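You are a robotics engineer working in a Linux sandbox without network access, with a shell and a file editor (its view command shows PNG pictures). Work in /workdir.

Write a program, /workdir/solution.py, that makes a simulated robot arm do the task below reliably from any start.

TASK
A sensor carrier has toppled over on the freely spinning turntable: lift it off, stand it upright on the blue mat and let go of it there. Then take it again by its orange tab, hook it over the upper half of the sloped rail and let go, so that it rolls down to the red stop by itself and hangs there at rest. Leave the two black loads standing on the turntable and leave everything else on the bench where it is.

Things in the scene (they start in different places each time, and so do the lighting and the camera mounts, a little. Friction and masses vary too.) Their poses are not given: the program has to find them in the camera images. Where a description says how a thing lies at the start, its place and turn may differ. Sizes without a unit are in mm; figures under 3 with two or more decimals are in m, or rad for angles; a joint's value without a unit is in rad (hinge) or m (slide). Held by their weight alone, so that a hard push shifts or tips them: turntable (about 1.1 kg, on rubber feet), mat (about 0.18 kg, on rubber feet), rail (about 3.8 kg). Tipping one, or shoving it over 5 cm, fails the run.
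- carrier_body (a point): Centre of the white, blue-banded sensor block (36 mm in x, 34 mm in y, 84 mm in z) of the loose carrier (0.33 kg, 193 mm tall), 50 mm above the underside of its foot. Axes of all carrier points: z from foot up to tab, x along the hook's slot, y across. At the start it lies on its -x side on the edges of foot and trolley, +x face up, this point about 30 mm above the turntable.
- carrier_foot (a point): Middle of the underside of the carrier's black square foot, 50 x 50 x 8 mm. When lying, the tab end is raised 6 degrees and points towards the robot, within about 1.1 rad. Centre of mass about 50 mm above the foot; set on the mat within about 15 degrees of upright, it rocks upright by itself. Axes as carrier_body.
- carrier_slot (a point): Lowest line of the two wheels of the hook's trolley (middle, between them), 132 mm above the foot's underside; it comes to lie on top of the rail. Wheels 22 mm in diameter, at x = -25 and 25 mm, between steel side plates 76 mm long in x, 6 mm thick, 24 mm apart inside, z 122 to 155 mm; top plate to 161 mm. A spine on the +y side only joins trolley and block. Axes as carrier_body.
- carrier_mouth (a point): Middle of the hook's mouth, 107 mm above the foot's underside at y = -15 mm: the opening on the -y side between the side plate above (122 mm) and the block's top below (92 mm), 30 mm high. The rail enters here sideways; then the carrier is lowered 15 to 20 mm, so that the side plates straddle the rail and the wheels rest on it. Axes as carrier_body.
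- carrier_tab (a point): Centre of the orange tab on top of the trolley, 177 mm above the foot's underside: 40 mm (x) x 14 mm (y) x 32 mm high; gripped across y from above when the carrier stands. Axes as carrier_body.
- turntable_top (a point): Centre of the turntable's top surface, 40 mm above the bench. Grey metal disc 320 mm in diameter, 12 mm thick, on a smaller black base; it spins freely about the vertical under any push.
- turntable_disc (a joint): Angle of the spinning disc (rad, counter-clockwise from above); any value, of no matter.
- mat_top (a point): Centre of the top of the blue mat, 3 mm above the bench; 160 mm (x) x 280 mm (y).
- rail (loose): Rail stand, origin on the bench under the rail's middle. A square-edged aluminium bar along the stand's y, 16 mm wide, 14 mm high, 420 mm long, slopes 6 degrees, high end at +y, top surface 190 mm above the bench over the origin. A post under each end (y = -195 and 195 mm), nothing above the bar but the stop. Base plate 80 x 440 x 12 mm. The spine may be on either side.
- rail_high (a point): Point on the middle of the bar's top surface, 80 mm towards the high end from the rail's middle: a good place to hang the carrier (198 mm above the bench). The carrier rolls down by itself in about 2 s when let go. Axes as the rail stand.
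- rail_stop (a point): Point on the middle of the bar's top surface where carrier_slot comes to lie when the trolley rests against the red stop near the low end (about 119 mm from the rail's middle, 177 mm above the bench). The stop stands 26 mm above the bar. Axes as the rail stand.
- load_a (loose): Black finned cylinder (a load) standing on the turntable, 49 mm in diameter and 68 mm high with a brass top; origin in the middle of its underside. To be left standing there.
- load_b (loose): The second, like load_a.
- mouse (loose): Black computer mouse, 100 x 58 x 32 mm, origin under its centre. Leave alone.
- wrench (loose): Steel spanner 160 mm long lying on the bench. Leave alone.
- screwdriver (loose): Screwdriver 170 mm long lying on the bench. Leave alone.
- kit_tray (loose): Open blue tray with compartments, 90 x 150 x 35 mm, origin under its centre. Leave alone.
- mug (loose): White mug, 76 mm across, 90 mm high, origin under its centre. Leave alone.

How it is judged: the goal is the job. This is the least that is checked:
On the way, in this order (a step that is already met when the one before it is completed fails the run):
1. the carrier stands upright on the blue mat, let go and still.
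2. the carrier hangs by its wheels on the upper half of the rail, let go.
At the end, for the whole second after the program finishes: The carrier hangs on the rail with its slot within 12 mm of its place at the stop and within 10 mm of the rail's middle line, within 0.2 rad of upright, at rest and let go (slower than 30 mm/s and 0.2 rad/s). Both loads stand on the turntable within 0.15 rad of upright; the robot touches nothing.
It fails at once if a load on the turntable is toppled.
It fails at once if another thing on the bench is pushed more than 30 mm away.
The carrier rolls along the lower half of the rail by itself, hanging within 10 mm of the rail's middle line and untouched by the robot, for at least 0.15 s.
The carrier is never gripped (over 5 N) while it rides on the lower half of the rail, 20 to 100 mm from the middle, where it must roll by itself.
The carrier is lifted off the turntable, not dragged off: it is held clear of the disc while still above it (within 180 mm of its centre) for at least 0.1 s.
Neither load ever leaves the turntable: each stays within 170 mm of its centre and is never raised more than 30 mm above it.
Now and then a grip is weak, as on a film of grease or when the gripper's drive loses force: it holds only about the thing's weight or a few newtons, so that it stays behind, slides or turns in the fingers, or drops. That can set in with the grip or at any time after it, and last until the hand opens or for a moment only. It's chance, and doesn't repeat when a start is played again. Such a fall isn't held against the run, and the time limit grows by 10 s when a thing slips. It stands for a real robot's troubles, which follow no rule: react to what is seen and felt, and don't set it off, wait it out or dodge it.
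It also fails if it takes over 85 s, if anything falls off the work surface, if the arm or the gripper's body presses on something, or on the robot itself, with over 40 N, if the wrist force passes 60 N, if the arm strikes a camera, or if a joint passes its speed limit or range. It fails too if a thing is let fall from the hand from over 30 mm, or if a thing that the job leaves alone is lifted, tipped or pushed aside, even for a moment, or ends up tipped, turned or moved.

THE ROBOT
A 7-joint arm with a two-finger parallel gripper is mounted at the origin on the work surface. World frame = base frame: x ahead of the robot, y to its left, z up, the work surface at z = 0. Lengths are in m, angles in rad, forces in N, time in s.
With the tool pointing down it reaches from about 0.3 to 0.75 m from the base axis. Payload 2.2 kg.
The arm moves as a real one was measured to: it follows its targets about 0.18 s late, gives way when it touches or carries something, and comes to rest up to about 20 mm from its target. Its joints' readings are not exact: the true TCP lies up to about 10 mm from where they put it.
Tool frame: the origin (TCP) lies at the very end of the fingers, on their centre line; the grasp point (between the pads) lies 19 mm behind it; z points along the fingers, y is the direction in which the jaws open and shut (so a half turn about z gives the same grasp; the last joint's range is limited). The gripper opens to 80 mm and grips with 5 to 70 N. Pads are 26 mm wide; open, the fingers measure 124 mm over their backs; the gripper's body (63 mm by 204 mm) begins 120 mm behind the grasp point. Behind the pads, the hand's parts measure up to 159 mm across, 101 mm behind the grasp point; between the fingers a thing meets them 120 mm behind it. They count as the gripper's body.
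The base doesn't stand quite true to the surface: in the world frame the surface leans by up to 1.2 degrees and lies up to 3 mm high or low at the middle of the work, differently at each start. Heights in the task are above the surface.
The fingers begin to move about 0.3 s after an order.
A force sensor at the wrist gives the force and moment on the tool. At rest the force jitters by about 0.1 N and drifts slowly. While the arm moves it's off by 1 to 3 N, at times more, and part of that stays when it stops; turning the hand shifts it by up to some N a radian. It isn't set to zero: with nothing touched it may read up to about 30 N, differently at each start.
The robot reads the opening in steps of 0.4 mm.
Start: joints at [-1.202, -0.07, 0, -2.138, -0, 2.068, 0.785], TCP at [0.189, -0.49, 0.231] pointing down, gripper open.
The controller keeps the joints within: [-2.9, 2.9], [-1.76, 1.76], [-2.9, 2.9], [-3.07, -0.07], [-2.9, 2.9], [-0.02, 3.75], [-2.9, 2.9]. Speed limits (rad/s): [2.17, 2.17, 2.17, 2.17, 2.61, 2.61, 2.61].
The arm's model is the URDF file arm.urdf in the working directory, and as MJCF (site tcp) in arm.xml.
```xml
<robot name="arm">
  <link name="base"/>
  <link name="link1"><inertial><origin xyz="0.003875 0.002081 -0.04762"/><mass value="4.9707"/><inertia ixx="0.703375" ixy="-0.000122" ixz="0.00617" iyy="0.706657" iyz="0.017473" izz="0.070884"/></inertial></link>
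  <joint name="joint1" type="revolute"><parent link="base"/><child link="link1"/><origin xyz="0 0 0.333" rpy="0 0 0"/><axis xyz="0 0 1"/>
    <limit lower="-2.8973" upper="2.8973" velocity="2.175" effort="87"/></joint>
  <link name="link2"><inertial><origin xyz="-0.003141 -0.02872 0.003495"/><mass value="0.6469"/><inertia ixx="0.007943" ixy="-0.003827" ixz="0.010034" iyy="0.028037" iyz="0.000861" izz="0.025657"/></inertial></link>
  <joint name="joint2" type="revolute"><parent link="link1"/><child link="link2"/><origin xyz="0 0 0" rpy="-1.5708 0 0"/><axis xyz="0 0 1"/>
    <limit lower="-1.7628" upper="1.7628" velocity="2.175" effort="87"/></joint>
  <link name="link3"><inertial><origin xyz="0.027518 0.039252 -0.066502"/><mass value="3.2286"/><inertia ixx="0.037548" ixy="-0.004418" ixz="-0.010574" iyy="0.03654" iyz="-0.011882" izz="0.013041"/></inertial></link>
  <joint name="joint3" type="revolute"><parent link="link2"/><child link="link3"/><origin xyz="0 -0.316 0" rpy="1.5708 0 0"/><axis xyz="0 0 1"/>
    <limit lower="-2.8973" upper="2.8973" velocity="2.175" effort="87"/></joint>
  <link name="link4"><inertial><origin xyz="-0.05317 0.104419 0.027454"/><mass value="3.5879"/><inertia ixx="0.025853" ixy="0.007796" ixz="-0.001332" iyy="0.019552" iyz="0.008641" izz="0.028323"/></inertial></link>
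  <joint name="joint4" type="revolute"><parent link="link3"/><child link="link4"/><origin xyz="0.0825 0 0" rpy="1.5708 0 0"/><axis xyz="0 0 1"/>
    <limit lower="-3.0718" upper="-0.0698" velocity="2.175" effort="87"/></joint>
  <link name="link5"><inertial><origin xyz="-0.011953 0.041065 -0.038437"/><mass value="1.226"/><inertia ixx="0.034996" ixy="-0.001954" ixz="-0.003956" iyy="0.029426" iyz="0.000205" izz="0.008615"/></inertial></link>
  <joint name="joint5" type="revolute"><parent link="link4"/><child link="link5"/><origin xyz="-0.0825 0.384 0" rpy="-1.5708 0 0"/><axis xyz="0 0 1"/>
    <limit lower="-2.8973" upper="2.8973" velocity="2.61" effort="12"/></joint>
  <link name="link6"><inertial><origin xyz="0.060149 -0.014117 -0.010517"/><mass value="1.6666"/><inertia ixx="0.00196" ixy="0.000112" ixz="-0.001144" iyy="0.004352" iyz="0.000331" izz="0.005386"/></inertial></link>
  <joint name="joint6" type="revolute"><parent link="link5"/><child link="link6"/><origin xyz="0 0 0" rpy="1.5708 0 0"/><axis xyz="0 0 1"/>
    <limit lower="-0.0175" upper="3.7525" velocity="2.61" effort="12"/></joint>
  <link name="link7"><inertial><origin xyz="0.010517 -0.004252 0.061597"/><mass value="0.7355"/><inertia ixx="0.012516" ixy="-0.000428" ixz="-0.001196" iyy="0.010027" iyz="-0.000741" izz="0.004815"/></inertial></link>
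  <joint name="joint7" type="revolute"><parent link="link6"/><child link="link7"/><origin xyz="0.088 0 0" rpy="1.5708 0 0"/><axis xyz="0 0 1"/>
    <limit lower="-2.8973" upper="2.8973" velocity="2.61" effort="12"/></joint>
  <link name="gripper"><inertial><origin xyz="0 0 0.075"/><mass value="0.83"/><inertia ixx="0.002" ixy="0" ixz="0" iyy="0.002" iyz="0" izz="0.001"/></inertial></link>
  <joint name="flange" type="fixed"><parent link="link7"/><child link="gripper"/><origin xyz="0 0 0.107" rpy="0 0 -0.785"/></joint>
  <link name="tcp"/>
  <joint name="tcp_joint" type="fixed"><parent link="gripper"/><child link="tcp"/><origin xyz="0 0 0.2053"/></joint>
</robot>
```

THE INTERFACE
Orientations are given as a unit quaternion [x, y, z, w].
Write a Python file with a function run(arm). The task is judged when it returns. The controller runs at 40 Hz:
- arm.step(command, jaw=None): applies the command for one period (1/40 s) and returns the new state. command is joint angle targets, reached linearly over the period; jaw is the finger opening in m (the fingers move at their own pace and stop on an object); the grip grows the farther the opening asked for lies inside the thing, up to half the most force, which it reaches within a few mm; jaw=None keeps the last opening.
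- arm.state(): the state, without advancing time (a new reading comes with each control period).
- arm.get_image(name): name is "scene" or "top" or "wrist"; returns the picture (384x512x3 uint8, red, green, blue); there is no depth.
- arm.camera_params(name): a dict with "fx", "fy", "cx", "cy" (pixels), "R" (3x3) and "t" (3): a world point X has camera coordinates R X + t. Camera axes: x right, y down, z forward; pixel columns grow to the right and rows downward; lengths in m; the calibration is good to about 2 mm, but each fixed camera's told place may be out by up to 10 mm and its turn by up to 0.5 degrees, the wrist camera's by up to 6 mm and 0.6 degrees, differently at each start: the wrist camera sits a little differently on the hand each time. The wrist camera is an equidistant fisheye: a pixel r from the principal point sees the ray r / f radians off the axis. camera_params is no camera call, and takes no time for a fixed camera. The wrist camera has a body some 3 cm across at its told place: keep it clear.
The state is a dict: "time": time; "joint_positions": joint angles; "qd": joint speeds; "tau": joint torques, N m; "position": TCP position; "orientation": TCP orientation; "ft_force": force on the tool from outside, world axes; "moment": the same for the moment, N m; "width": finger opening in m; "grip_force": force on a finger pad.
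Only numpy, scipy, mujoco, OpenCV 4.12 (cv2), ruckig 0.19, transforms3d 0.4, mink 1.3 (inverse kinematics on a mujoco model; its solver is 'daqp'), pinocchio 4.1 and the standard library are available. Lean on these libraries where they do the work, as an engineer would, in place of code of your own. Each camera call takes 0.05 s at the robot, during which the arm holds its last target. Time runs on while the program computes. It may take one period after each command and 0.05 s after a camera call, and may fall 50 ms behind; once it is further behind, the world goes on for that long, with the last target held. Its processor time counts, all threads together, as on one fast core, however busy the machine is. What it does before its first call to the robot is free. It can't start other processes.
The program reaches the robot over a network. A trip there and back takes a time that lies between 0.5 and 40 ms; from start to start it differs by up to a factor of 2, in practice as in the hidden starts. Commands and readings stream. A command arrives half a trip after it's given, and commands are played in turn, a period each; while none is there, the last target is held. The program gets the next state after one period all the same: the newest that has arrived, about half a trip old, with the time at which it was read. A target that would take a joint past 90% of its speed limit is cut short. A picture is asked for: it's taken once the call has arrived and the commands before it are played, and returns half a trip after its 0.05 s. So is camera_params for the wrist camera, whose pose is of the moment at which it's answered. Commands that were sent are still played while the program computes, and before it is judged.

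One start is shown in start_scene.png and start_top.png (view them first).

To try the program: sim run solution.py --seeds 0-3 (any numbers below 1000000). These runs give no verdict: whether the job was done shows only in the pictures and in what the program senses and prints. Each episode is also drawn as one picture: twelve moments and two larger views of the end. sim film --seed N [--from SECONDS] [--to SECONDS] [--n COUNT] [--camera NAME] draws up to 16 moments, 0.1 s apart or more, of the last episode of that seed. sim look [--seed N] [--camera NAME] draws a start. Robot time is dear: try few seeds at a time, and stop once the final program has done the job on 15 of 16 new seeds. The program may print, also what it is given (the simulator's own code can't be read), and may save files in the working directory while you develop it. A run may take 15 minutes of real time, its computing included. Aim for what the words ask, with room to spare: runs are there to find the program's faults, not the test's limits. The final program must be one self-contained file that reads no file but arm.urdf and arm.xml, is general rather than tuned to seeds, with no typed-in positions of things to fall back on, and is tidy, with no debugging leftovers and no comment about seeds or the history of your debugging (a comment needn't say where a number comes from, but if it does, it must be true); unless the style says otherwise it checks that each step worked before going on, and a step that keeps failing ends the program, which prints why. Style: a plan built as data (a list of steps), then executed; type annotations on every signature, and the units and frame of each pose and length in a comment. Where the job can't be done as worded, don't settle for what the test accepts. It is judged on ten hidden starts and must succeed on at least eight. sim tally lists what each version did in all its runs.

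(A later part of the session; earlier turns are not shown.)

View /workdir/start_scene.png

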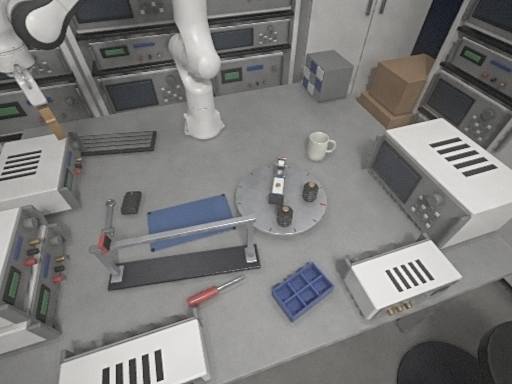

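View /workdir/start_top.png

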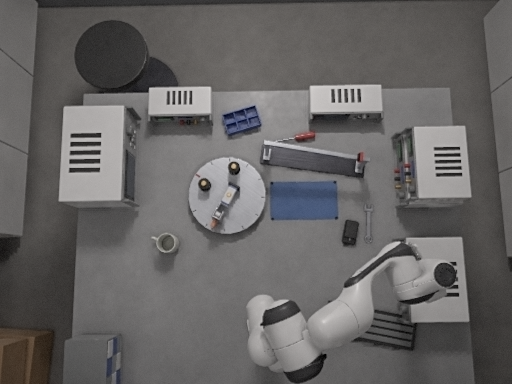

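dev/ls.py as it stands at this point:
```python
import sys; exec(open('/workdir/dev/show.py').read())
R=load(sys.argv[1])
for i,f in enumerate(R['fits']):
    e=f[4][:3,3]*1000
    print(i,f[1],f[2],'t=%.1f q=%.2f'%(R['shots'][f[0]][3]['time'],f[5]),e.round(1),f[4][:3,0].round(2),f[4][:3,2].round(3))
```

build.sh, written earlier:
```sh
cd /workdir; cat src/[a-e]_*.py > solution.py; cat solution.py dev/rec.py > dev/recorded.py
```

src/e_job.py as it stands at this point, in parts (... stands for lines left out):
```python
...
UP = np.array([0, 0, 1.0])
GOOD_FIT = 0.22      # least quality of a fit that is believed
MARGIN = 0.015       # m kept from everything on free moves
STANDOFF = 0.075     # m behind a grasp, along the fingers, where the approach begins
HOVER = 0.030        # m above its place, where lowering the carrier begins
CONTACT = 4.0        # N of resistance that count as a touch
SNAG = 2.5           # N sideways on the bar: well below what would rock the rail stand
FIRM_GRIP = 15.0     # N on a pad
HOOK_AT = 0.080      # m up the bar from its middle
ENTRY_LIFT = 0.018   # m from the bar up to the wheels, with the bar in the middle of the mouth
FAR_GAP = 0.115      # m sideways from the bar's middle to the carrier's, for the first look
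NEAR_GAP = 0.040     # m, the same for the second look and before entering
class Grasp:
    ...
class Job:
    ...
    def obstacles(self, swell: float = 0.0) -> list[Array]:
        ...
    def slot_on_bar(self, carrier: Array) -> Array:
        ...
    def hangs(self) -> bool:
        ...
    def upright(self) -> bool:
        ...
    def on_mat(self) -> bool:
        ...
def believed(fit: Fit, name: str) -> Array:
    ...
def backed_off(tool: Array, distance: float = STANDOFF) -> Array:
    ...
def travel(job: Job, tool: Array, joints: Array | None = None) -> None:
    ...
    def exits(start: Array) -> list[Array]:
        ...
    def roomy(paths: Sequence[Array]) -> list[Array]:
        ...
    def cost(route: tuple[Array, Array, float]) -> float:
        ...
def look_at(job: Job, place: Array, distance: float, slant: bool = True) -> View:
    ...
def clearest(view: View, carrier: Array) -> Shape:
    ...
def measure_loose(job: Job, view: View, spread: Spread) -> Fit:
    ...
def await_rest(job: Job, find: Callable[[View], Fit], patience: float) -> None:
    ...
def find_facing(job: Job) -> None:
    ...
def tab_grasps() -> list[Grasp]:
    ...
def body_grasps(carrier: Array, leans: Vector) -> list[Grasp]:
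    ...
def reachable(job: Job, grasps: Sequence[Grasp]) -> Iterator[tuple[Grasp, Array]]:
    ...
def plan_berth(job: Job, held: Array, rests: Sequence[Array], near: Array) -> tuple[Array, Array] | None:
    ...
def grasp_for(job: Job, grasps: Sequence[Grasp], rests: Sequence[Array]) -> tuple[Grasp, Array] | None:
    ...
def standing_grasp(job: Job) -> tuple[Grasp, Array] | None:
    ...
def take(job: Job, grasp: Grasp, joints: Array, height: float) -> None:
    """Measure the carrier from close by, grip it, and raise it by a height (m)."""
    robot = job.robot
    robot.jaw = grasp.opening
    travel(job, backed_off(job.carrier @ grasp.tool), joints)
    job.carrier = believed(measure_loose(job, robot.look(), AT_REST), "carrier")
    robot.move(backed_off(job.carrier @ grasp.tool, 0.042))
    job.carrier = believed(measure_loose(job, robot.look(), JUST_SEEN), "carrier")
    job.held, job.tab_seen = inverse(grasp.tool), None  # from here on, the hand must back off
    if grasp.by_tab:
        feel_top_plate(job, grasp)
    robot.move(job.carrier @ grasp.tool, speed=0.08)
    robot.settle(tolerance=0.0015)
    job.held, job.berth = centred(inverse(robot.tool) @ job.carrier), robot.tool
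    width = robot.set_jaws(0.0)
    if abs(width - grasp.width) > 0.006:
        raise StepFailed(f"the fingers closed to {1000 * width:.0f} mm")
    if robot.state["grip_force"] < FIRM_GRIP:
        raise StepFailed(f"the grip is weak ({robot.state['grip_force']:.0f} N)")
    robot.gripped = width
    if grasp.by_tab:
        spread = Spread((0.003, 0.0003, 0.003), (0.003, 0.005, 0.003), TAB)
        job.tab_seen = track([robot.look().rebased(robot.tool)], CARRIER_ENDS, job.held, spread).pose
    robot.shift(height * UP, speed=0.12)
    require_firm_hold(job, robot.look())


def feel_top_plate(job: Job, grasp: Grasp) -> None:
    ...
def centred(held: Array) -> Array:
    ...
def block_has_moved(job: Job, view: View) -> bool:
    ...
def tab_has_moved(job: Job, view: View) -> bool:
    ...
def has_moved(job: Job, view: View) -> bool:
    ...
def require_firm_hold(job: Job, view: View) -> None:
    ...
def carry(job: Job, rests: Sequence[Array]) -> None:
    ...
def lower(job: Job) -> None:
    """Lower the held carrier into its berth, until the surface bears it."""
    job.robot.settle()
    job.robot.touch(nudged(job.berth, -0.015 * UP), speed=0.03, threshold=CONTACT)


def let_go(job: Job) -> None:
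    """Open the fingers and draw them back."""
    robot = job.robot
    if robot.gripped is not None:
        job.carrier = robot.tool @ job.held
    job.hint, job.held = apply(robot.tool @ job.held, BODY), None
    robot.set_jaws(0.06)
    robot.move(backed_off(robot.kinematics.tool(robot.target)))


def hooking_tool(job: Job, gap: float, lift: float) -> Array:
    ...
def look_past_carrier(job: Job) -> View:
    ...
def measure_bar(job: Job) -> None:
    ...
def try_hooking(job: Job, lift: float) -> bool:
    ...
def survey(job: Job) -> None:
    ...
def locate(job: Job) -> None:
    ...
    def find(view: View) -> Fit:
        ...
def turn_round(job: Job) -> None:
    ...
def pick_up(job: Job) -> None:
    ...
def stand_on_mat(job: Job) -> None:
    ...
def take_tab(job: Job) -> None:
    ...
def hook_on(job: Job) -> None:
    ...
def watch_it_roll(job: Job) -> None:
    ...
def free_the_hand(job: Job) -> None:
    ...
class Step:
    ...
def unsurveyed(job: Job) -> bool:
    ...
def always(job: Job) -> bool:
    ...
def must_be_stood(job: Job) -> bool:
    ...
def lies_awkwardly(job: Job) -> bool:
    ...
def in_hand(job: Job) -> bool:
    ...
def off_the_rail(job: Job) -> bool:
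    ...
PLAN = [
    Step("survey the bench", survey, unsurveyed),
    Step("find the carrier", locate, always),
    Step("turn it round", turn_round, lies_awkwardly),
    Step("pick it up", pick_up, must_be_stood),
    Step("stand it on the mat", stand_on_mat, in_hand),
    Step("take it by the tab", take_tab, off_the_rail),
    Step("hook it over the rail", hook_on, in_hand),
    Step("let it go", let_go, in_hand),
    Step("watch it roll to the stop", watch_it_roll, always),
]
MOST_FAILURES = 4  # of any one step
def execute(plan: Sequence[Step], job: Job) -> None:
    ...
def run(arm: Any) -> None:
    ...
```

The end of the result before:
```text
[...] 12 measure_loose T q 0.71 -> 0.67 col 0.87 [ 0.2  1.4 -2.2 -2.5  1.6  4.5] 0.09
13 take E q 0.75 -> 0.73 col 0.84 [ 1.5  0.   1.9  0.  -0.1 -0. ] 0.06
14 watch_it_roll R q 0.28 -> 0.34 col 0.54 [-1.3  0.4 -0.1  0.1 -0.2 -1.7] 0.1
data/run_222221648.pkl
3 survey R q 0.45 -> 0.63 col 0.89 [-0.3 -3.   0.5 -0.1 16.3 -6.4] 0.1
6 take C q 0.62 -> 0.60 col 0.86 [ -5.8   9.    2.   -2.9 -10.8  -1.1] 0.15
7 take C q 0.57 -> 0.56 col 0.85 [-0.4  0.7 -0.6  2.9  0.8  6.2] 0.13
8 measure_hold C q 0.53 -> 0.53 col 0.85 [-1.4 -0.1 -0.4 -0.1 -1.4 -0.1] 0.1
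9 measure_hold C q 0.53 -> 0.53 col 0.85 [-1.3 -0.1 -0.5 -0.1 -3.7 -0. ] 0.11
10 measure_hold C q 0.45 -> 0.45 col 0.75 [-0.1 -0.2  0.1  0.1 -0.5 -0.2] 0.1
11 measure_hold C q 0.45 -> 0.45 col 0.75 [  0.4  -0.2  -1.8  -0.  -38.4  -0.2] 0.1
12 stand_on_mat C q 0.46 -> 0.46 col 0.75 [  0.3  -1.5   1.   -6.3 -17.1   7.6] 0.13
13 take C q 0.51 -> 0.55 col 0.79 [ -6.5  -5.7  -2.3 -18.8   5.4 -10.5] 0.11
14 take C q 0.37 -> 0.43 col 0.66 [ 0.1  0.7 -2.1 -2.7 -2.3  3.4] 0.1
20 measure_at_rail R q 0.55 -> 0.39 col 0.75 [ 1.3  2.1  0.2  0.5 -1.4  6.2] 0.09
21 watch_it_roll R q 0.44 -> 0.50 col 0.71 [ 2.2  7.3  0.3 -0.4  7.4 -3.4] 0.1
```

```bash
cd /workdir; sim run dev/recorded.py --seeds 1,4,6,7,8 | grep -v "find T q=0.[01]"
```

```text
seed 1: ran (58.26 s, 4.13 s of it while the program computed)
  peaks (forces smoothed over 0.04 s; joint_speed as a share of its limit): {'wrist_N': 5.5, 'joint_speed': 0.57}
  printed:
          survey M q=0.84 [ 395.1 -141.5   -0.5]
          survey R q=0.57 [ 578.3 -184.4    1.2]
          survey M q=0.86 [ 401.8 -179.5    5.9]
          survey R q=0.37 [ 1.1 -1.   0.1 -0.1 -0.2 -0.8]
      3.3 s  done: survey the bench
          find C q=0.58 [598.3 130.1  66.8]
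      6.2 s  done: find the carrier
          measure_loose C q=0.59 [-7.4  8.3 -2.7 10.3  8.4 14.2]
          measure_loose C q=0.55 [-0.2  0.2 -0.5  5.3  0.2 -8.5]
          block_has_moved C q=0.13 [-2.   0.  -1.4  0.5  7.1  0.2]
          block_has_moved C q=0.47 [ -12.3    0.1    5.1   -0.2 -147.6    1.6]
     13.9 s  FAILED: pick it up: the carrier has moved in the fingers
          touch True short by [ 1.5 -0.6 37.8]
          measure_loose C q=0.41 [ 1.1  3.2 -0.7  2.7 -4.7 -4.3]
          find C q=0.66 [596.1 130.5  65.8]
     20.8 s  done: find the carrier
          measure_loose C q=0.62 [-6.8  8.8 -2.4  3.6 10.7 16.2]
          measure_loose C q=0.56 [-0.  -0.7  0.1  2.3 -0.9 -2.2]
          block_has_moved C q=0.61 [ 0.5 -0.3 -0.3 -0.1  0.4 -0.7]
     27.9 s  done: pick it up
          block_has_moved C q=0.55 [ 0.4 -0.1  0.1  0.6 -0.4 -0.6]
          touch True short by [ 0.3 -1.  14.6]
          stand_on_mat C q=0.55 [  4.2  -1.7   1.4   2.5   7.2 -11.8]
     36.8 s  done: stand it on the mat
          measure_loose T q=0.67 [-6.1 -6.3 -2.2 -3.4  1.3 -9. ]
          measure_loose T q=0.68 [ 0.3  1.2 -1.4 -2.3  2.4  4.9]
          touch False short by [0.2 1.4 0.6]
          touch True short by [ 0.8  0.7 14.1]
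          take E q=0.78 [ 1.3  0.   1.8  0.  -0.1 -0. ]
          tab q=0.79 z 0.4 pitch -0.00 first q=0.79 z 0.4
     44.6 s  done: take it by the tab
          tab q=0.77 z 0.4 pitch 0.01 first q=0.77 z 0.4
          tab q=0.77 z 0.4 pitch 0.00 first q=0.77 z 0.4
          bar [  6.4   1.9 -12.6] [-2. -0.  3.]
          touch False short by [0.4 0.2 0.4]
          touch True short by [ 1. -2. 14.]
     50.8 s  done: hook it over the rail
     52.5 s  done: let it go
          watch_it_roll R q=0.36 [-4.2  0.5 -0.2  0.1 -0.1 -0.4]
          watch_it_roll T q=0.55 [ 618.7 -317.7   42. ]
     56.9 s  done: watch it roll to the stop
    data/run_222757829.pkl
seed 4: ran (39.93 s, 2.48 s of it while the program computed)
  peaks (forces smoothed over 0.04 s; joint_speed as a share of its limit): {'wrist_N': 4.87, 'joint_speed': 0.57}
  printed:
          survey M q=0.84 [ 514.7 -167.1   -1.5]
          survey R q=0.77 [685.2 -83.5  -0.4]
          survey M q=0.84 [ 524.5 -185.9    7.9]
          survey R q=0.54 [ 0.6  2.1  0.7 -0.3  5.7  0.8]
      3.5 s  done: survey the bench
          find C q=0.62 [601.  233.2  69.1]
      6.5 s  done: find the carrier
          measure_loose C q=0.56 [ -4.7   7.   -0.4 -11.1   9.7  21.8]
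          measure_loose C q=0.57 [-0.5 -0.2 -0.2 -4.6  0.6  0.8]
          block_has_moved C q=0.64 [-0.8 -0.3 -0.2 -0.  -3.7 -3. ]
     12.6 s  done: pick it up
          block_has_moved C q=0.49 [ 0.4 -0.2 -0.3 -0.2  2.1 -1.6]
          touch True short by [ 0.4 -0.9 14.8]
          stand_on_mat C q=0.48 [ 2.9 -1.   1.5  1.   2.9  2.1]
     18.5 s  done: stand it on the mat
          measure_loose T q=0.77 [-6.  -5.4 -1.1 -1.7  7.7 -9.3]
          measure_loose T q=0.75 [ 0.4  1.2 -0.8 -1.7  7.1  1.5]
          touch False short by [0.2 1.5 0.6]
          touch True short by [ 0.6  0.6 11.8]
          take E q=0.69 [ 1.9  0.   2.   0.   0.1 -0. ]
          tab q=0.76 z 1.3 pitch 0.02 first q=0.76 z 1.3
     25.9 s  done: take it by the tab
          tab q=0.56 z -0.2 pitch 0.02 first q=0.56 z -0.2
          tab q=0.61 z 0.8 pitch 0.02 first q=0.61 z 0.8
          bar [ 1.8  3.3 -8.2] [-0. -0.  2.]
          touch False short by [0.5 0.5 0.5]
          touch True short by [ 0.6 -1.  10.1]
     32.6 s  done: hook it over the rail
     34.3 s  done: let it go
          watch_it_roll R q=0.46 [-1.   0.9 -0.6 -0.7  3.1  5.3]
          watch_it_roll T q=0.74 [ 704.6 -197.5   49.3]
     38.6 s  done: watch it roll to the stop
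    data/run_222734606.pkl
seed 6: ran (42.98 s, 2.9 s of it while the program computed)
  peaks (forces smoothed over 0.04 s; joint_speed as a share of its limit): {'wrist_N': 4.91, 'joint_speed': 0.57}
  printed:
          survey M q=0.83 [ 404.3 -125.5    1.3]
          survey R q=0.78 [ 632.1 -285.4    1.5]
          survey M q=0.71 [ 401.6 -133.6    4.2]
          survey R q=0.58 [ -1.2  -2.5   0.2   0.9   4.  -12.1]
      3.3 s  done: survey the bench
          find C q=0.31 [586.3  48.9  67.3]
          find C q=0.52 [583.9  43.3  69.7]
      8.3 s  done: find the carrier
          measure_loose C q=0.58 [-2.6 12.3 -0.9  8.3  0.1 33.5]
          measure_loose C q=0.58 [-0.7  0.5  0.3 -0.7  1.8 -3.4]
          block_has_moved C q=0.61 [-0.5 -0.3 -0.4  0.7 -0.6 -2.6]
     15.8 s  done: pick it up
          block_has_moved C q=0.52 [ 0.1 -0.2 -0.1 -0.3 -0.4 -0.8]
          touch True short by [-0.9  1.1 18.3]
          stand_on_mat C q=0.48 [ 1.8 -2.1  1.1 -1.1 -5.4  0. ]
     21.4 s  done: stand it on the mat
          measure_loose T q=0.78 [ -5.1  -1.4  -0.9  -1.3   2.5 -11.3]
          measure_loose T q=0.67 [ 0.5  1.2 -2.6 -1.2  4.1  0.2]
          touch False short by [0.3 1.5 0.3]
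          touch True short by [ 0.8  0.7 13.8]
          take E q=0.70 [ 1.7  0.   1.5  0.  -0.1 -0. ]
          tab q=0.76 z 0.5 pitch -0.01 first q=0.76 z 0.5
     29.0 s  done: take it by the tab
          tab q=0.54 z 0.7 pitch 0.02 first q=0.54 z 0.7
          tab q=0.61 z 0.9 pitch -0.00 first q=0.61 z 0.9
          bar [ 1.2  4.9 -8.1] [-1. -0.  3.]
          touch False short by [ 0.2 -0.3  0.3]
          touch True short by [ 0.4 -2.1 13.7]
     35.6 s  done: hook it over the rail
     37.4 s  done: let it go
          watch_it_roll R q=0.55 [-0.1  0.8  0.7  0.1  4.7  3.1]
          watch_it_roll T q=0.49 [ 631.5 -392.4   43.6]
     41.7 s  done: watch it roll to the stop
    data/run_222737624.pkl
seed 7: ran (40.15 s, 2.48 s of it while the program computed)
  peaks (forces smoothed over 0.04 s; joint_speed as a share of its limit): {'wrist_N': 4.72, 'joint_speed': 0.57}
  printed:
          survey M q=0.86 [423.9 -79.4  -0.3]
          survey R q=0.68 [ 594.7 -172.7    0.6]
          survey M q=0.87 [414.9 -95.4  -0.8]
          survey R q=0.53 [ -0.8  -2.8  -0.1   1.4   3.1 -21.7]
      3.4 s  done: survey the bench
          find C q=0.58 [666.5 108.9  68.8]
      6.3 s  done: find the carrier
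          measure_loose C q=0.61 [-1.7  7.3  1.1  2.4 -2.9 12.3]
          measure_loose C q=0.60 [-0.1  0.5  0.3  2.9  1.1 -2. ]
          block_has_moved C q=0.56 [ 0.2 -0.1 -0.1 -0.3 -3.1 -1.2]
     13.3 s  done: pick it up
          block_has_moved C q=0.55 [ 0.3 -0.1 -0.1 -0.5 -2.5 -0.9]
          touch True short by [-0.9 -0.1 18.3]
          stand_on_mat C q=0.52 [  0.6  -0.3   1.5  -2.9 -20.2  11.3]
     18.9 s  done: stand it on the mat
          measure_loose T q=0.76 [ -5.7  -3.9  -2.4  -2.8  -0.3 -10.1]
          measure_loose T q=0.77 [-0.5  0.9 -2.6 -2.3 -0.1 -0.1]
          touch False short by [0.1 1.4 0.3]
          touch True short by [ 0.7  0.9 13.7]
          take E q=0.61 [ 2.3  0.   1.4  0.   0.1 -0. ]
          tab q=0.62 z 0.2 pitch -0.00 first q=0.62 z 0.2
     27.0 s  done: take it by the tab
          tab q=0.55 z 0.1 pitch 0.02 first q=0.55 z 0.1
          tab q=0.56 z 0.2 pitch 0.02 first q=0.56 z 0.2
          bar [ 2.6  4.1 -0.8] [-2.  0.  6.]
          touch False short by [0.3 0.6 0.3]
          touch True short by [-0.4 -2.7 10.8]
     33.1 s  done: hook it over the rail
     34.8 s  done: let it go
          watch_it_roll R q=0.33 [-2.7  0.6  0.   0.3  2.1  5. ]
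          watch_it_roll T q=0.57 [ 559.1 -289.4   44. ]
     38.8 s  done: watch it roll to the stop
    data/run_222732122.pkl
seed 8: ran (40.73 s, 2.65 s of it while the program computed)
  peaks (forces smoothed over 0.04 s; joint_speed as a share of its limit): {'wrist_N': 4.48, 'joint_speed': 0.57}
  printed:
          survey M q=0.83 [419.2 -58.5  -0.4]
          survey R q=0.77 [ 561.2 -268.1    0.6]
          survey M q=0.86 [416.3 -71.1  -0.7]
          survey R q=0.73 [ -0.7  -1.5   1.    0.5   4.2 -11.7]
      3.3 s  done: survey the bench
          find C q=0.68 [628.  296.9  64.9]
      6.4 s  done: find the carrier
          measure_loose C q=0.61 [-7.1  6.7 -0.3 -5.3  4.3 16.9]
          measure_loose C q=0.59 [-0.3  0.2 -0.9 -3.3  1.1  0.5]
          block_has_moved C q=0.58 [-0.6 -0.  -0.1 -1.2  1.1  1. ]
     12.6 s  done: pick it up
          block_has_moved C q=0.43 [ 0.5 -0.1 -0.1 -0.2  1.3  0.2]
          block_has_moved C q=0.44 [ 0.7 -0.1 -0.4 -0.1 -0.5 -0.1]
          block_has_moved C q=0.44 [ 0.8 -0.1 -0.5 -0.1 -1.3 -0.1]
          touch True short by [-0.1 -0.9 19.8]
          stand_on_mat C q=0.36 [  1.6  -0.4   1.4  -0.1 -11.4  -0. ]
     19.4 s  done: stand it on the mat
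          measure_loose T q=0.75 [ -4.7  -6.1  -1.5  -5.7  -1.6 -10. ]
          measure_loose T q=0.74 [-0.2  1.1 -1.5 -4.4 -2.2  2.8]
          touch False short by [-0.1  1.3  0.6]
          touch True short by [ 0.6  0.9 13.5]
          take E q=0.78 [ 1.6  0.   1.6  0.  -0.1 -0. ]
          tab q=0.79 z 0.3 pitch -0.01 first q=0.79 z 0.3
     27.0 s  done: take it by the tab
          tab q=0.65 z 0.2 pitch -0.00 first q=0.65 z 0.2
          tab q=0.59 z 0.0 pitch 0.00 first q=0.59 z 0.0
          bar [ 0.1  0.2 -4.9] [-1. -0.  4.]
          touch False short by [ 0.2 -0.5  0.3]
          touch True short by [ 0.5 -1.9 13.4]
     33.5 s  done: hook it over the rail
     35.2 s  done: let it go
          watch_it_roll R q=0.56 [-0.3  3.9  0.4  1.   2.2 -3.2]
          watch_it_roll T q=0.72 [ 546.2 -379.4   45.7]
     39.4 s  done: watch it roll to the stop
    data/run_222776991.pkl
seed 1 drawn, picture: /workdir/pics/film_16_1.png
seed 4 drawn, picture: /workdir/pics/film_16_4.png
seed 6 drawn, picture: /workdir/pics/film_16_6.png
seed 7 drawn, picture: /workdir/pics/film_16_7.png
seed 8 drawn, picture: /workdir/pics/film_16_8.png
5 run
```

```bash
cd /workdir; python - <<'E'
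exec(open('dev/ed.py').read())
sub('src/e_job.py',('''    job.robot.settle()
    job.robot.touch(nudged(job.berth, -0.015 * UP), speed=0.03, threshold=CONTACT)
''','''    robot = job.robot
    for _ in range(2):  # a touch well above the berth is tried again before it is believed
        robot.settle()
        robot.touch(nudged(job.berth, -0.015 * UP), speed=0.03, threshold=CONTACT)
        if (robot.tool - job.berth)[2, 3] < 0.010:
            break
'''))
E
cat > dev/drop.py <<'E'

_LIMIT=84
_ostep=_Proxy.step
def _dstep(s,c,j=None):
    st=s.a.state(); p=st['position']; w=st['width']
    if not hasattr(s,'t0') and st['grip_force']>10:
        names=[];f=_sys._getframe()
        while f: names.append(f.f_code.co_name); job=f.f_locals.get('job') or (job if len(names)>1 else None); f=f.f_back
        if _WHEN(names,p,job): s.t0=st['time']; s.w=w; print('      DROP at',p)
    if hasattr(s,'t0') and st['time']<s.t0+0.45: j=s.w+0.012
    r=s.a.step(c,j)
    if r['time']>_LIMIT: raise RuntimeError('time')
    _REC['log'].append((np.array(c),j,r,_sys._getframe(1).f_locals['target'])); return r
_Proxy.step=_dstep
E
cat > dev/mk.sh <<'E'
cd /workdir; sh build.sh
mk(){ (cat dev/recorded.py dev/drop.py; echo "_WHEN=lambda n,p,job: $2") > dev/drop$1.py; }
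mk A "'carry' in n and np.linalg.norm((p-job.turntable)[:2])>0.14"
mk B "'carry' in n and np.linalg.norm((p-job.mat[:3,3])[:2])<0.12"
mk C "'hook_on' in n and p[2]>0.225"
mk D "'try_hooking' in n"
E
sh dev/mk.sh; (sim run dev/dropA.py --seeds 9; sim run dev/dropB.py --seeds 10; sim run dev/dropC.py --seeds 11; sim run dev/dropD.py --seeds 12) | grep -v "find T q=0.[01]\|survey [MR]\|tab q\|block_has\|take E"
```

```text
seed 9: ran (54.27 s, 4.05 s of it while the program computed)
  peaks (forces smoothed over 0.04 s; joint_speed as a share of its limit): {'wrist_N': 5.55, 'joint_speed': 0.58}
  printed:
      3.4 s  done: survey the bench
          find C q=0.70 [622.7 281.2  61.5]
      6.3 s  done: find the carrier
          measure_loose C q=0.50 [-7.6 10.4  1.   8.  -1.5 22.5]
          measure_loose C q=0.45 [ -0.9   1.2  -0.    0.   -0.  -11.2]
     12.5 s  done: pick it up
          DROP at [0.547 0.092 0.118]
     15.0 s  FAILED: stand it on the mat: the carrier slipped out of the fingers
          measure_loose C q=0.00 [0. 0. 0. 0. 0. 0.]
          find C q=0.60 [458.7 -37.   28.5]
     19.8 s  done: find the carrier
          measure_loose C q=0.57 [ -6.1  11.1  -2.  -14.1   9.3  14.4]
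          measure_loose C q=0.54 [ 0.9  0.8 -0.2  2.2  0.7 -0. ]
     26.2 s  done: pick it up
          touch True short by [ 1.1 -0.  18.4]
          stand_on_mat C q=0.39 [ 3.  -0.1  0.3  2.4  0.1 -1.3]
     33.2 s  done: stand it on the mat
          measure_loose T q=0.74 [ -4.8  -3.7  -2.   -2.1   2.7 -13.6]
          measure_loose T q=0.73 [ 0.1  0.9 -1.3 -1.   2.9  1.3]
          touch False short by [-0.1  1.5  0.6]
          touch True short by [ 0.6  0.8 14.9]
     40.6 s  done: take it by the tab
          bar [ -0.5   0.3 -12.8] [-2. -0.  3.]
          touch False short by [0.2 0.4 0.2]
          touch True short by [ 0.9 -2.2 14.5]
     46.9 s  done: hook it over the rail
     48.6 s  done: let it go
          watch_it_roll R q=0.49 [ 1.1  3.6  0.5 -0.6  3.4  0.9]
          watch_it_roll T q=0.61 [ 653.1 -312.5   42.7]
     53.0 s  done: watch it roll to the stop
    data/run_222870989.pkl
seed 9 drawn, picture: /workdir/pics/film_17_9.png
1 run
seed 10: ran (55.87 s, 3.49 s of it while the program computed)
  peaks (forces smoothed over 0.04 s; joint_speed as a share of its limit): {'wrist_N': 4.81, 'joint_speed': 0.57}
  printed:
      3.3 s  done: survey the bench
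          find C q=0.67 [598.6  68.6  68.6]
      6.1 s  done: find the carrier
          measure_loose C q=0.63 [-2.1  8.2  1.7 -7.9  7.6 14.9]
          measure_loose C q=0.60 [-0.5  0.7  0.5 -0.8  4.5  1.1]
     13.3 s  done: pick it up
          DROP at [ 0.492 -0.073  0.078]
     16.7 s  FAILED: stand it on the mat: the carrier slipped out of the fingers
          measure_loose C q=0.00 [0. 0. 0. 0. 0. 0.]
          find C q=0.68 [ 463.5 -135.4   31.8]
     21.4 s  done: find the carrier
          measure_loose C q=0.66 [-1.6 10.3 -2.  -4.5 20.3 19.6]
          measure_loose C q=0.57 [ 1.   0.  -0.4 -0.6  0.6 -0.2]
     28.2 s  done: pick it up
          touch True short by [-0.3 -0.1 17.8]
          stand_on_mat C q=0.54 [ 1.3 -1.6  1.1  1.2 -4.5 -9.9]
     34.7 s  done: stand it on the mat
          measure_loose T q=0.74 [-5.2 -2.8 -3.  -3.1  2.2 -8.3]
          measure_loose T q=0.75 [ 0.4  1.1 -2.  -0.9  2.5  8.3]
          touch False short by [0.1 0.8 0.6]
          touch True short by [ 0.8  0.4 14.7]
     42.2 s  done: take it by the tab
          bar [  3.    5.7 -10.3] [-2. -0.  3.]
          touch False short by [ 0.3 -0.1  0.4]
          touch True short by [ 0.3 -2.2 14.8]
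     48.5 s  done: hook it over the rail
     50.2 s  done: let it go
          watch_it_roll R q=0.48 [ 0.5  0.3  0.8  0.3  3.  -5.6]
          watch_it_roll T q=0.61 [ 631.6 -412.7   41.9]
     54.6 s  done: watch it roll to the stop
    data/run_222940211.pkl
seed 10 drawn, picture: /workdir/pics/film_18_10.png
1 run
seed 11: ran (80.27 s, 5.72 s of it while the program computed)
  peaks (forces smoothed over 0.04 s; joint_speed as a share of its limit): {'wrist_N': 5.26, 'joint_speed': 0.58}
  printed:
      3.3 s  done: survey the bench
          find C q=0.61 [576.5 215.2  66.9]
      6.5 s  done: find the carrier
          measure_loose C q=0.61 [-4.4  9.  -0.7 -9.3  3.1 12. ]
          measure_loose C q=0.60 [-0.3  1.1 -0.2 -3.9  1.1 -1. ]
     14.3 s  done: pick it up
          touch True short by [ 0.2 -1.4 18.1]
          stand_on_mat C q=0.44 [  0.9  -0.5   0.7   1.9 -19.4  -3.9]
     22.4 s  done: stand it on the mat
          measure_loose T q=0.71 [ -6.9  -5.4  -0.2  -5.1  -2.8 -16.7]
          measure_loose T q=0.71 [-0.2  1.2 -0.8 -5.8 -7.3  0.7]
          touch False short by [0.2 1.3 0.6]
          touch True short by [ 0.5  0.7 11.3]
     30.2 s  done: take it by the tab
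          DROP at [ 0.459 -0.184  0.227]
     31.7 s  FAILED: hook it over the rail: the carrier in the hand is not to be seen (fit quality 0.00)
    while putting the carrier down: the carrier slipped out of the fingers
          measure_loose T q=0.00 [-0.1 -0.   0.  -0.   0.  -0. ]
          find C q=0.59 [ 465.6 -100.7   23.3]
     37.4 s  done: find the carrier
          measure_loose C q=0.39 [  3.6   6.6   4.3 -26.4   5.6  10.7]
          measure_loose C q=0.40 [ 0.1  1.1  0.1 -1.2 -2.6  0.2]
     45.4 s  done: pick it up
          touch True short by [ 0.1 -0.2 18.5]
          stand_on_mat C q=0.41 [  1.8   0.8   1.5  -1.7 -20.6  -3.6]
     51.8 s  done: stand it on the mat
          measure_loose C q=0.43 [ -6.1 -11.8  -1.4 -41.6   1.1  -5.9]
          measure_loose T q=0.72 [ -0.5   5.   -2.  -13.    4.6 -16. ]
          measure_loose T q=0.73 [  0.    2.2  -1.8 -17.    4.2   4.5]
          touch False short by [-0.1  0.6  0.5]
          touch True short by [ 0.8  0.8 14.4]
     62.9 s  done: take it by the tab
          bar [ 0.4  0.1 -3.7] [-2. -0.  5.]
          touch False short by [ 0.2 -0.   0.4]
          touch True short by [ 0.3 -2.1 12.5]
     69.6 s  done: hook it over the rail
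     71.3 s  done: let it go
          watch_it_roll R q=0.36 [-0.4  0.2  0.3  0.1  0.9 -3.6]
          watch_it_roll T q=0.65 [ 607.5 -342.    45.5]
     73.7 s  FAILED: watch it roll to the stop: the carrier does not hang at the stop (15 mm short)
          measure_loose T q=0.65 [-0.  -0.   0.1 -1.3  0.1 -0.2]
     74.4 s  done: find the carrier
          watch_it_roll R q=0.35 [ 0.2 -0.1  0.1 -0.  -0.2 -0.5]
          watch_it_roll T q=0.64 [ 607.7 -342.    45.5]
     75.4 s  FAILED: watch it roll to the stop: the carrier does not hang at the stop (15 mm short)
          measure_loose T q=0.67 [-0.   0.   0.2 -1.1  0.1 -1.1]
     76.2 s  done: find the carrier
          watch_it_roll R q=0.34 [-0.1 -0.   0.1 -0.  -0.   0.4]
          watch_it_roll T q=0.65 [ 607.7 -342.    45.6]
     77.1 s  FAILED: watch it roll to the stop: the carrier does not hang at the stop (15 mm short)
          measure_loose T q=0.66 [-0.   0.   0.1 -1.4  0.3 -1.2]
     77.8 s  done: find the carrier
          watch_it_roll R q=0.35 [-0.1 -0.1  0.2  0.   0.4 -0.1]
          watch_it_roll T q=0.65 [ 607.7 -341.8   46.1]
     78.8 s  FAILED: watch it roll to the stop: the carrier does not hang at the stop (15 mm short)
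    giving up: 'watch it roll to the stop' keeps failing: the carrier does not hang at the stop (15 mm short)
    data/run_223038997.pkl
seed 11 drawn, picture: /workdir/pics/film_19_11.png
1 run
seed 12: ran (81.53 s, 5.76 s of it while the program computed)
  peaks (forces smoothed over 0.04 s; joint_speed as a share of its limit): {'wrist_N': 4.65, 'joint_speed': 0.58}
  printed:
      3.4 s  done: survey the bench
          find C q=0.54 [642.6 274.1  65.8]
      6.4 s  done: find the carrier
          measure_loose C q=0.66 [-3.9  8.1 -0.6  7.1 -5.9 14. ]
          measure_loose C q=0.62 [-0.2  0.2 -0.6  3.5 -0.2 -0.2]
     14.9 s  done: pick it up
          touch True short by [-0.3 -0.2 16.2]
          stand_on_mat C q=0.39 [ -0.6  -0.8   0.8  -9.4 -19.4  -2.2]
     21.0 s  done: stand it on the mat
          measure_loose T q=0.76 [ -7.7  -1.5  -2.2  -6.5  -3.1 -16.9]
          measure_loose T q=0.72 [ 0.3  1.2 -3.  -6.3 -4.2  2.4]
          touch False short by [0.4 1.4 0.7]
          touch True short by [ 0.9  0.6 14.8]
     28.4 s  done: take it by the tab
          bar [ 0.6  5.9 -3.5] [-2.  0.  7.]
          DROP at [ 0.594 -0.03   0.251]
     32.4 s  FAILED: hook it over the rail: the carrier slipped out of the fingers
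          measure_loose C q=0.00 [0. 0. 0. 0. 0. 0.]
          find C q=0.18 [ 299.2 -499.8   25.9]
          find C q=0.15 [999.4 389.   26.5]
          find C q=0.57 [536.1   5.   25.2]
     41.4 s  done: find the carrier
          measure_loose C q=0.47 [ 2.2 21.   0.7 -4.4 -6.9 35.9]
          measure_loose C q=0.51 [-0.1  0.3  0.6  0.2 -0.9 -2. ]
     48.9 s  done: pick it up
          touch True short by [-0.3 -0.2 15.8]
          stand_on_mat C q=0.38 [  0.4  -0.1   2.  -13.2 -15.1 -11. ]
     57.1 s  done: stand it on the mat
          measure_loose C q=0.42 [ -8.1  -6.8   0.2 -30.   11.1 -14.4]
          measure_loose T q=0.73 [  0.7   4.5  -3.   -4.8   5.  -35.4]
          measure_loose T q=0.73 [ 0.2  1.6 -2.  -3.2  3.1 -7. ]
          touch False short by [-0.3  0.1  0.6]
          touch True short by [ 0.4 -0.2 13.6]
     67.8 s  done: take it by the tab
          bar [ 0.8 -0.2  2.1] [-1.  0.  4.]
          touch False short by [0.1 0.2 0.4]
          touch True short by [-0.4 -3.1  9. ]
     74.4 s  done: hook it over the rail
     76.1 s  done: let it go
          watch_it_roll R q=0.55 [-2.2 -1.2 -0.7 -0.6  0.1 -6.9]
          watch_it_roll T q=0.65 [ 601.3 -212.8   49.3]
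     80.2 s  done: watch it roll to the stop
    data/run_223125520.pkl
seed 12 drawn, picture: /workdir/pics/film_20_12.png
1 run
```

```bash
cd /workdir; python dev/ls.py data/run_223038997.pkl | awk 'NR>13' | head -26; python dev/ls.py data/run_223125520.pkl | awk 'NR>14' | head -10
```

View /workdir/pics/film_19_11.png

```text
13 take E t=29.3 q=0.70 [  2.   -0.  163.8] [ 1. -0. -0.] [-0.001  0.    -1.   ]
14 measure_loose T t=34.1 q=0.00 [ 392.4 -187.9    0.4] [ 0.02  1.   -0.  ] [-0.002  0.003  1.   ]
15 find C t=36.4 q=0.59 [ 465.6 -100.7   23.3] [-0.92  0.4   0.01] [ 0.393  0.915 -0.093]
16 find T t=36.4 q=0.08 [ 609.3 -123.5   69.6] [0.01 0.99 0.1 ] [-0.004 -0.1    0.995]
17 measure_loose C t=41.7 q=0.39 [470.7 -94.3  31.9] [-0.92  0.38  0.  ] [ 0.38   0.916 -0.126]
18 measure_loose C t=42.6 q=0.40 [470.8 -93.2  31.9] [-0.92  0.38  0.  ] [ 0.38   0.916 -0.126]
19 block_has_moved C t=45.4 q=0.47 [33.2  0.3 12.5] [-0.  1. -0.] [-0.767 -0.002 -0.642]
20 block_has_moved C t=48.4 q=0.47 [33.7  0.2 11.4] [-0.  1. -0.] [-0.77  -0.001 -0.638]
21 stand_on_mat C t=51.8 q=0.41 [ 402.4 -181.3    3.3] [ 1.   -0.    0.02] [-0.019  0.004  1.   ]
22 measure_loose C t=55.7 q=0.43 [ 393.8 -198.5    2. ] [ 1.   -0.01  0.  ] [-0.     0.045  0.999]
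23 measure_loose T t=58.0 q=0.72 [ 392.6 -190.3   -0.1] [-1.    0.03  0.  ] [0.003 0.017 1.   ]
24 measure_loose T t=58.9 q=0.73 [ 392.5 -189.4   -1.9] [-1.    0.02  0.  ] [0.002 0.021 1.   ]
25 take E t=62.0 q=0.72 [ -0.7  -0.  163. ] [-1.  0. -0.] [ 0.002  0.    -1.   ]
26 watch_it_roll R t=73.0 q=0.36 [ 609.9 -251.8   -3.7] [ 1.   -0.01  0.  ] [-0.003  0.006  1.   ]
27 watch_it_roll T t=73.0 q=0.65 [ 607.5 -342.    45.5] [0.01 1.   0.1 ] [-0.    -0.097  0.995]
28 measure_loose T t=73.8 q=0.65 [ 606.9 -342.9   46.4] [0.01 1.   0.09] [ 0.002 -0.09   0.996]
29 watch_it_roll R t=74.8 q=0.35 [ 610.1 -251.9   -3.5] [ 1.   -0.01  0.  ] [-0.003  0.006  1.   ]
30 watch_it_roll T t=74.8 q=0.64 [ 607.7 -342.    45.5] [0.01 1.   0.1 ] [-0.    -0.096  0.995]
31 measure_loose T t=75.6 q=0.67 [ 606.9 -343.1   46.2] [0.01 1.   0.09] [ 0.002 -0.089  0.996]
32 watch_it_roll R t=76.5 q=0.34 [ 610.  -251.9   -3.4] [ 1.   -0.01  0.  ] [-0.003  0.006  1.   ]
33 watch_it_roll T t=76.5 q=0.65 [ 607.7 -342.    45.6] [0.01 1.   0.1 ] [-0.001 -0.097  0.995]
34 measure_loose T t=77.3 q=0.66 [ 607.  -342.9   46.2] [0.01 1.   0.09] [ 0.001 -0.09   0.996]
35 watch_it_roll R t=78.2 q=0.35 [ 609.9 -252.    -3.3] [ 1.   -0.01  0.  ] [-0.003  0.006  1.   ]
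36 watch_it_roll T t=78.2 q=0.65 [ 607.7 -341.8   46.1] [0.01 1.   0.1 ] [-0.002 -0.097  0.995]
14 measure_loose C t=34.4 q=0.00 [ 380.8 -220.     4.5] [ 0.52  0.86 -0.  ] [-0.005  0.008  1.   ]
15 find C t=36.2 q=0.18 [ 299.2 -499.8   25.9] [ 0.05  0.09 -0.99] [0.517 0.85  0.105]
16 find T t=36.2 q=0.03 [ 600.2 -212.6   50.5] [0.2  0.98 0.09] [-0.029 -0.09   0.995]
17 find C t=38.4 q=0.15 [999.4 389.   26.5] [0.1  0.03 0.99] [-0.95  -0.293  0.108]
18 find T t=38.4 q=0.06 [ 588.1 -215.1   51.4] [0.19 0.98 0.09] [-0.027 -0.091  0.995]
19 find C t=40.4 q=0.57 [536.1   5.   25.2] [-0.65 -0.76  0.  ] [-0.762  0.644 -0.071]
20 find T t=40.4 q=0.00 [ 595.9 -211.7   49.7] [0.2  0.98 0.09] [-0.029 -0.091  0.995]
21 measure_loose C t=44.9 q=0.47 [540.6  29.9  26.2] [-0.62 -0.78  0.  ] [-0.781  0.619 -0.082]
22 measure_loose C t=46.0 q=0.51 [540.4  30.   26.8] [-0.62 -0.78  0.  ] [-0.78   0.621 -0.082]
23 block_has_moved C t=48.9 q=0.48 [31.4 -0.1 14.4] [-0.  1.  0.] [-0.765  0.    -0.644]
```

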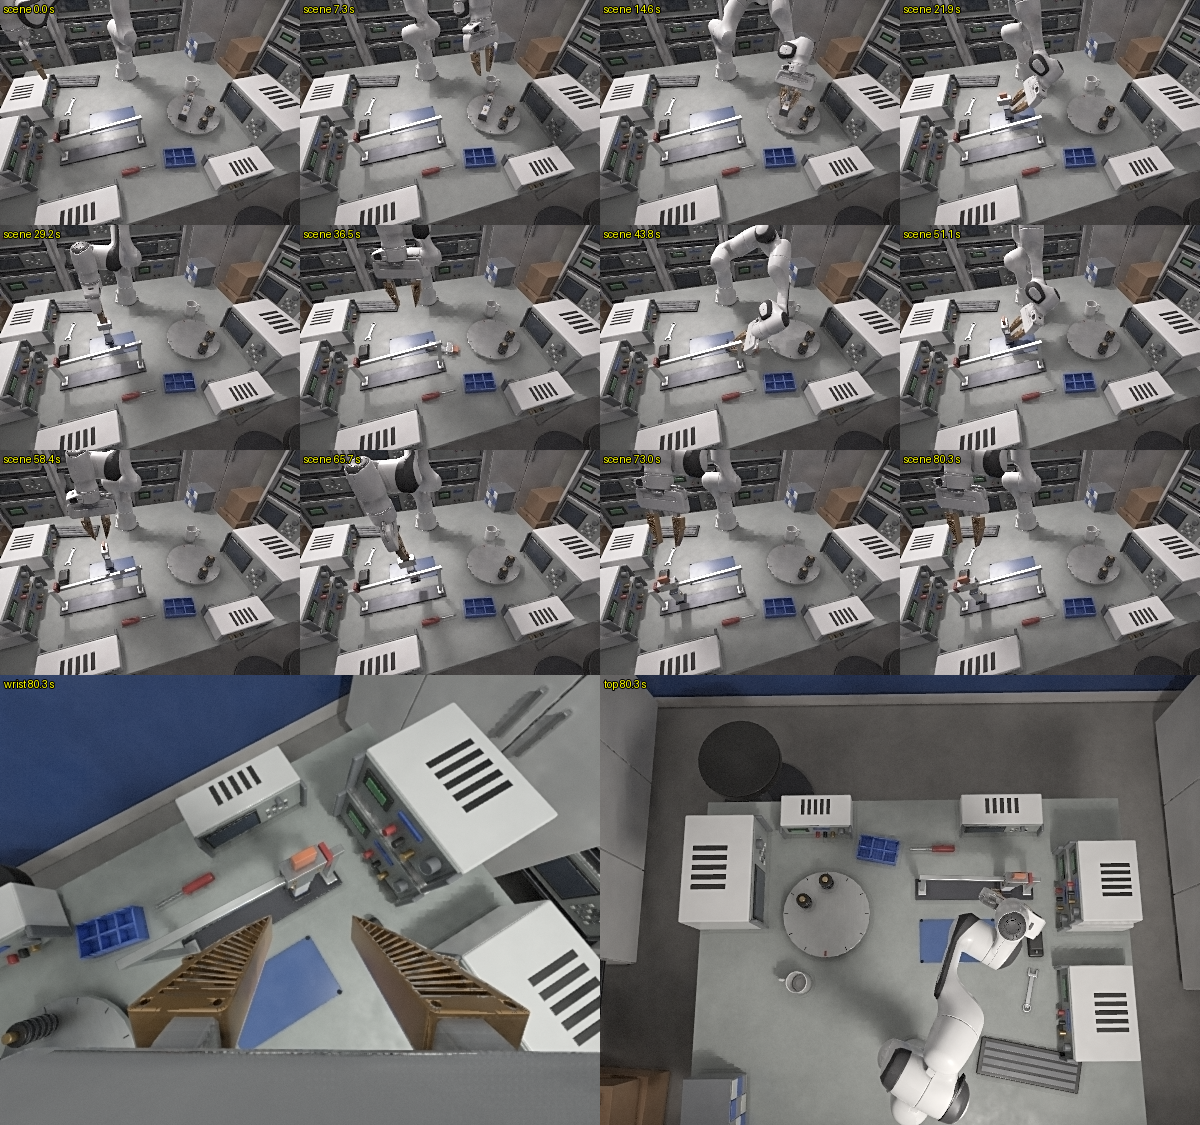

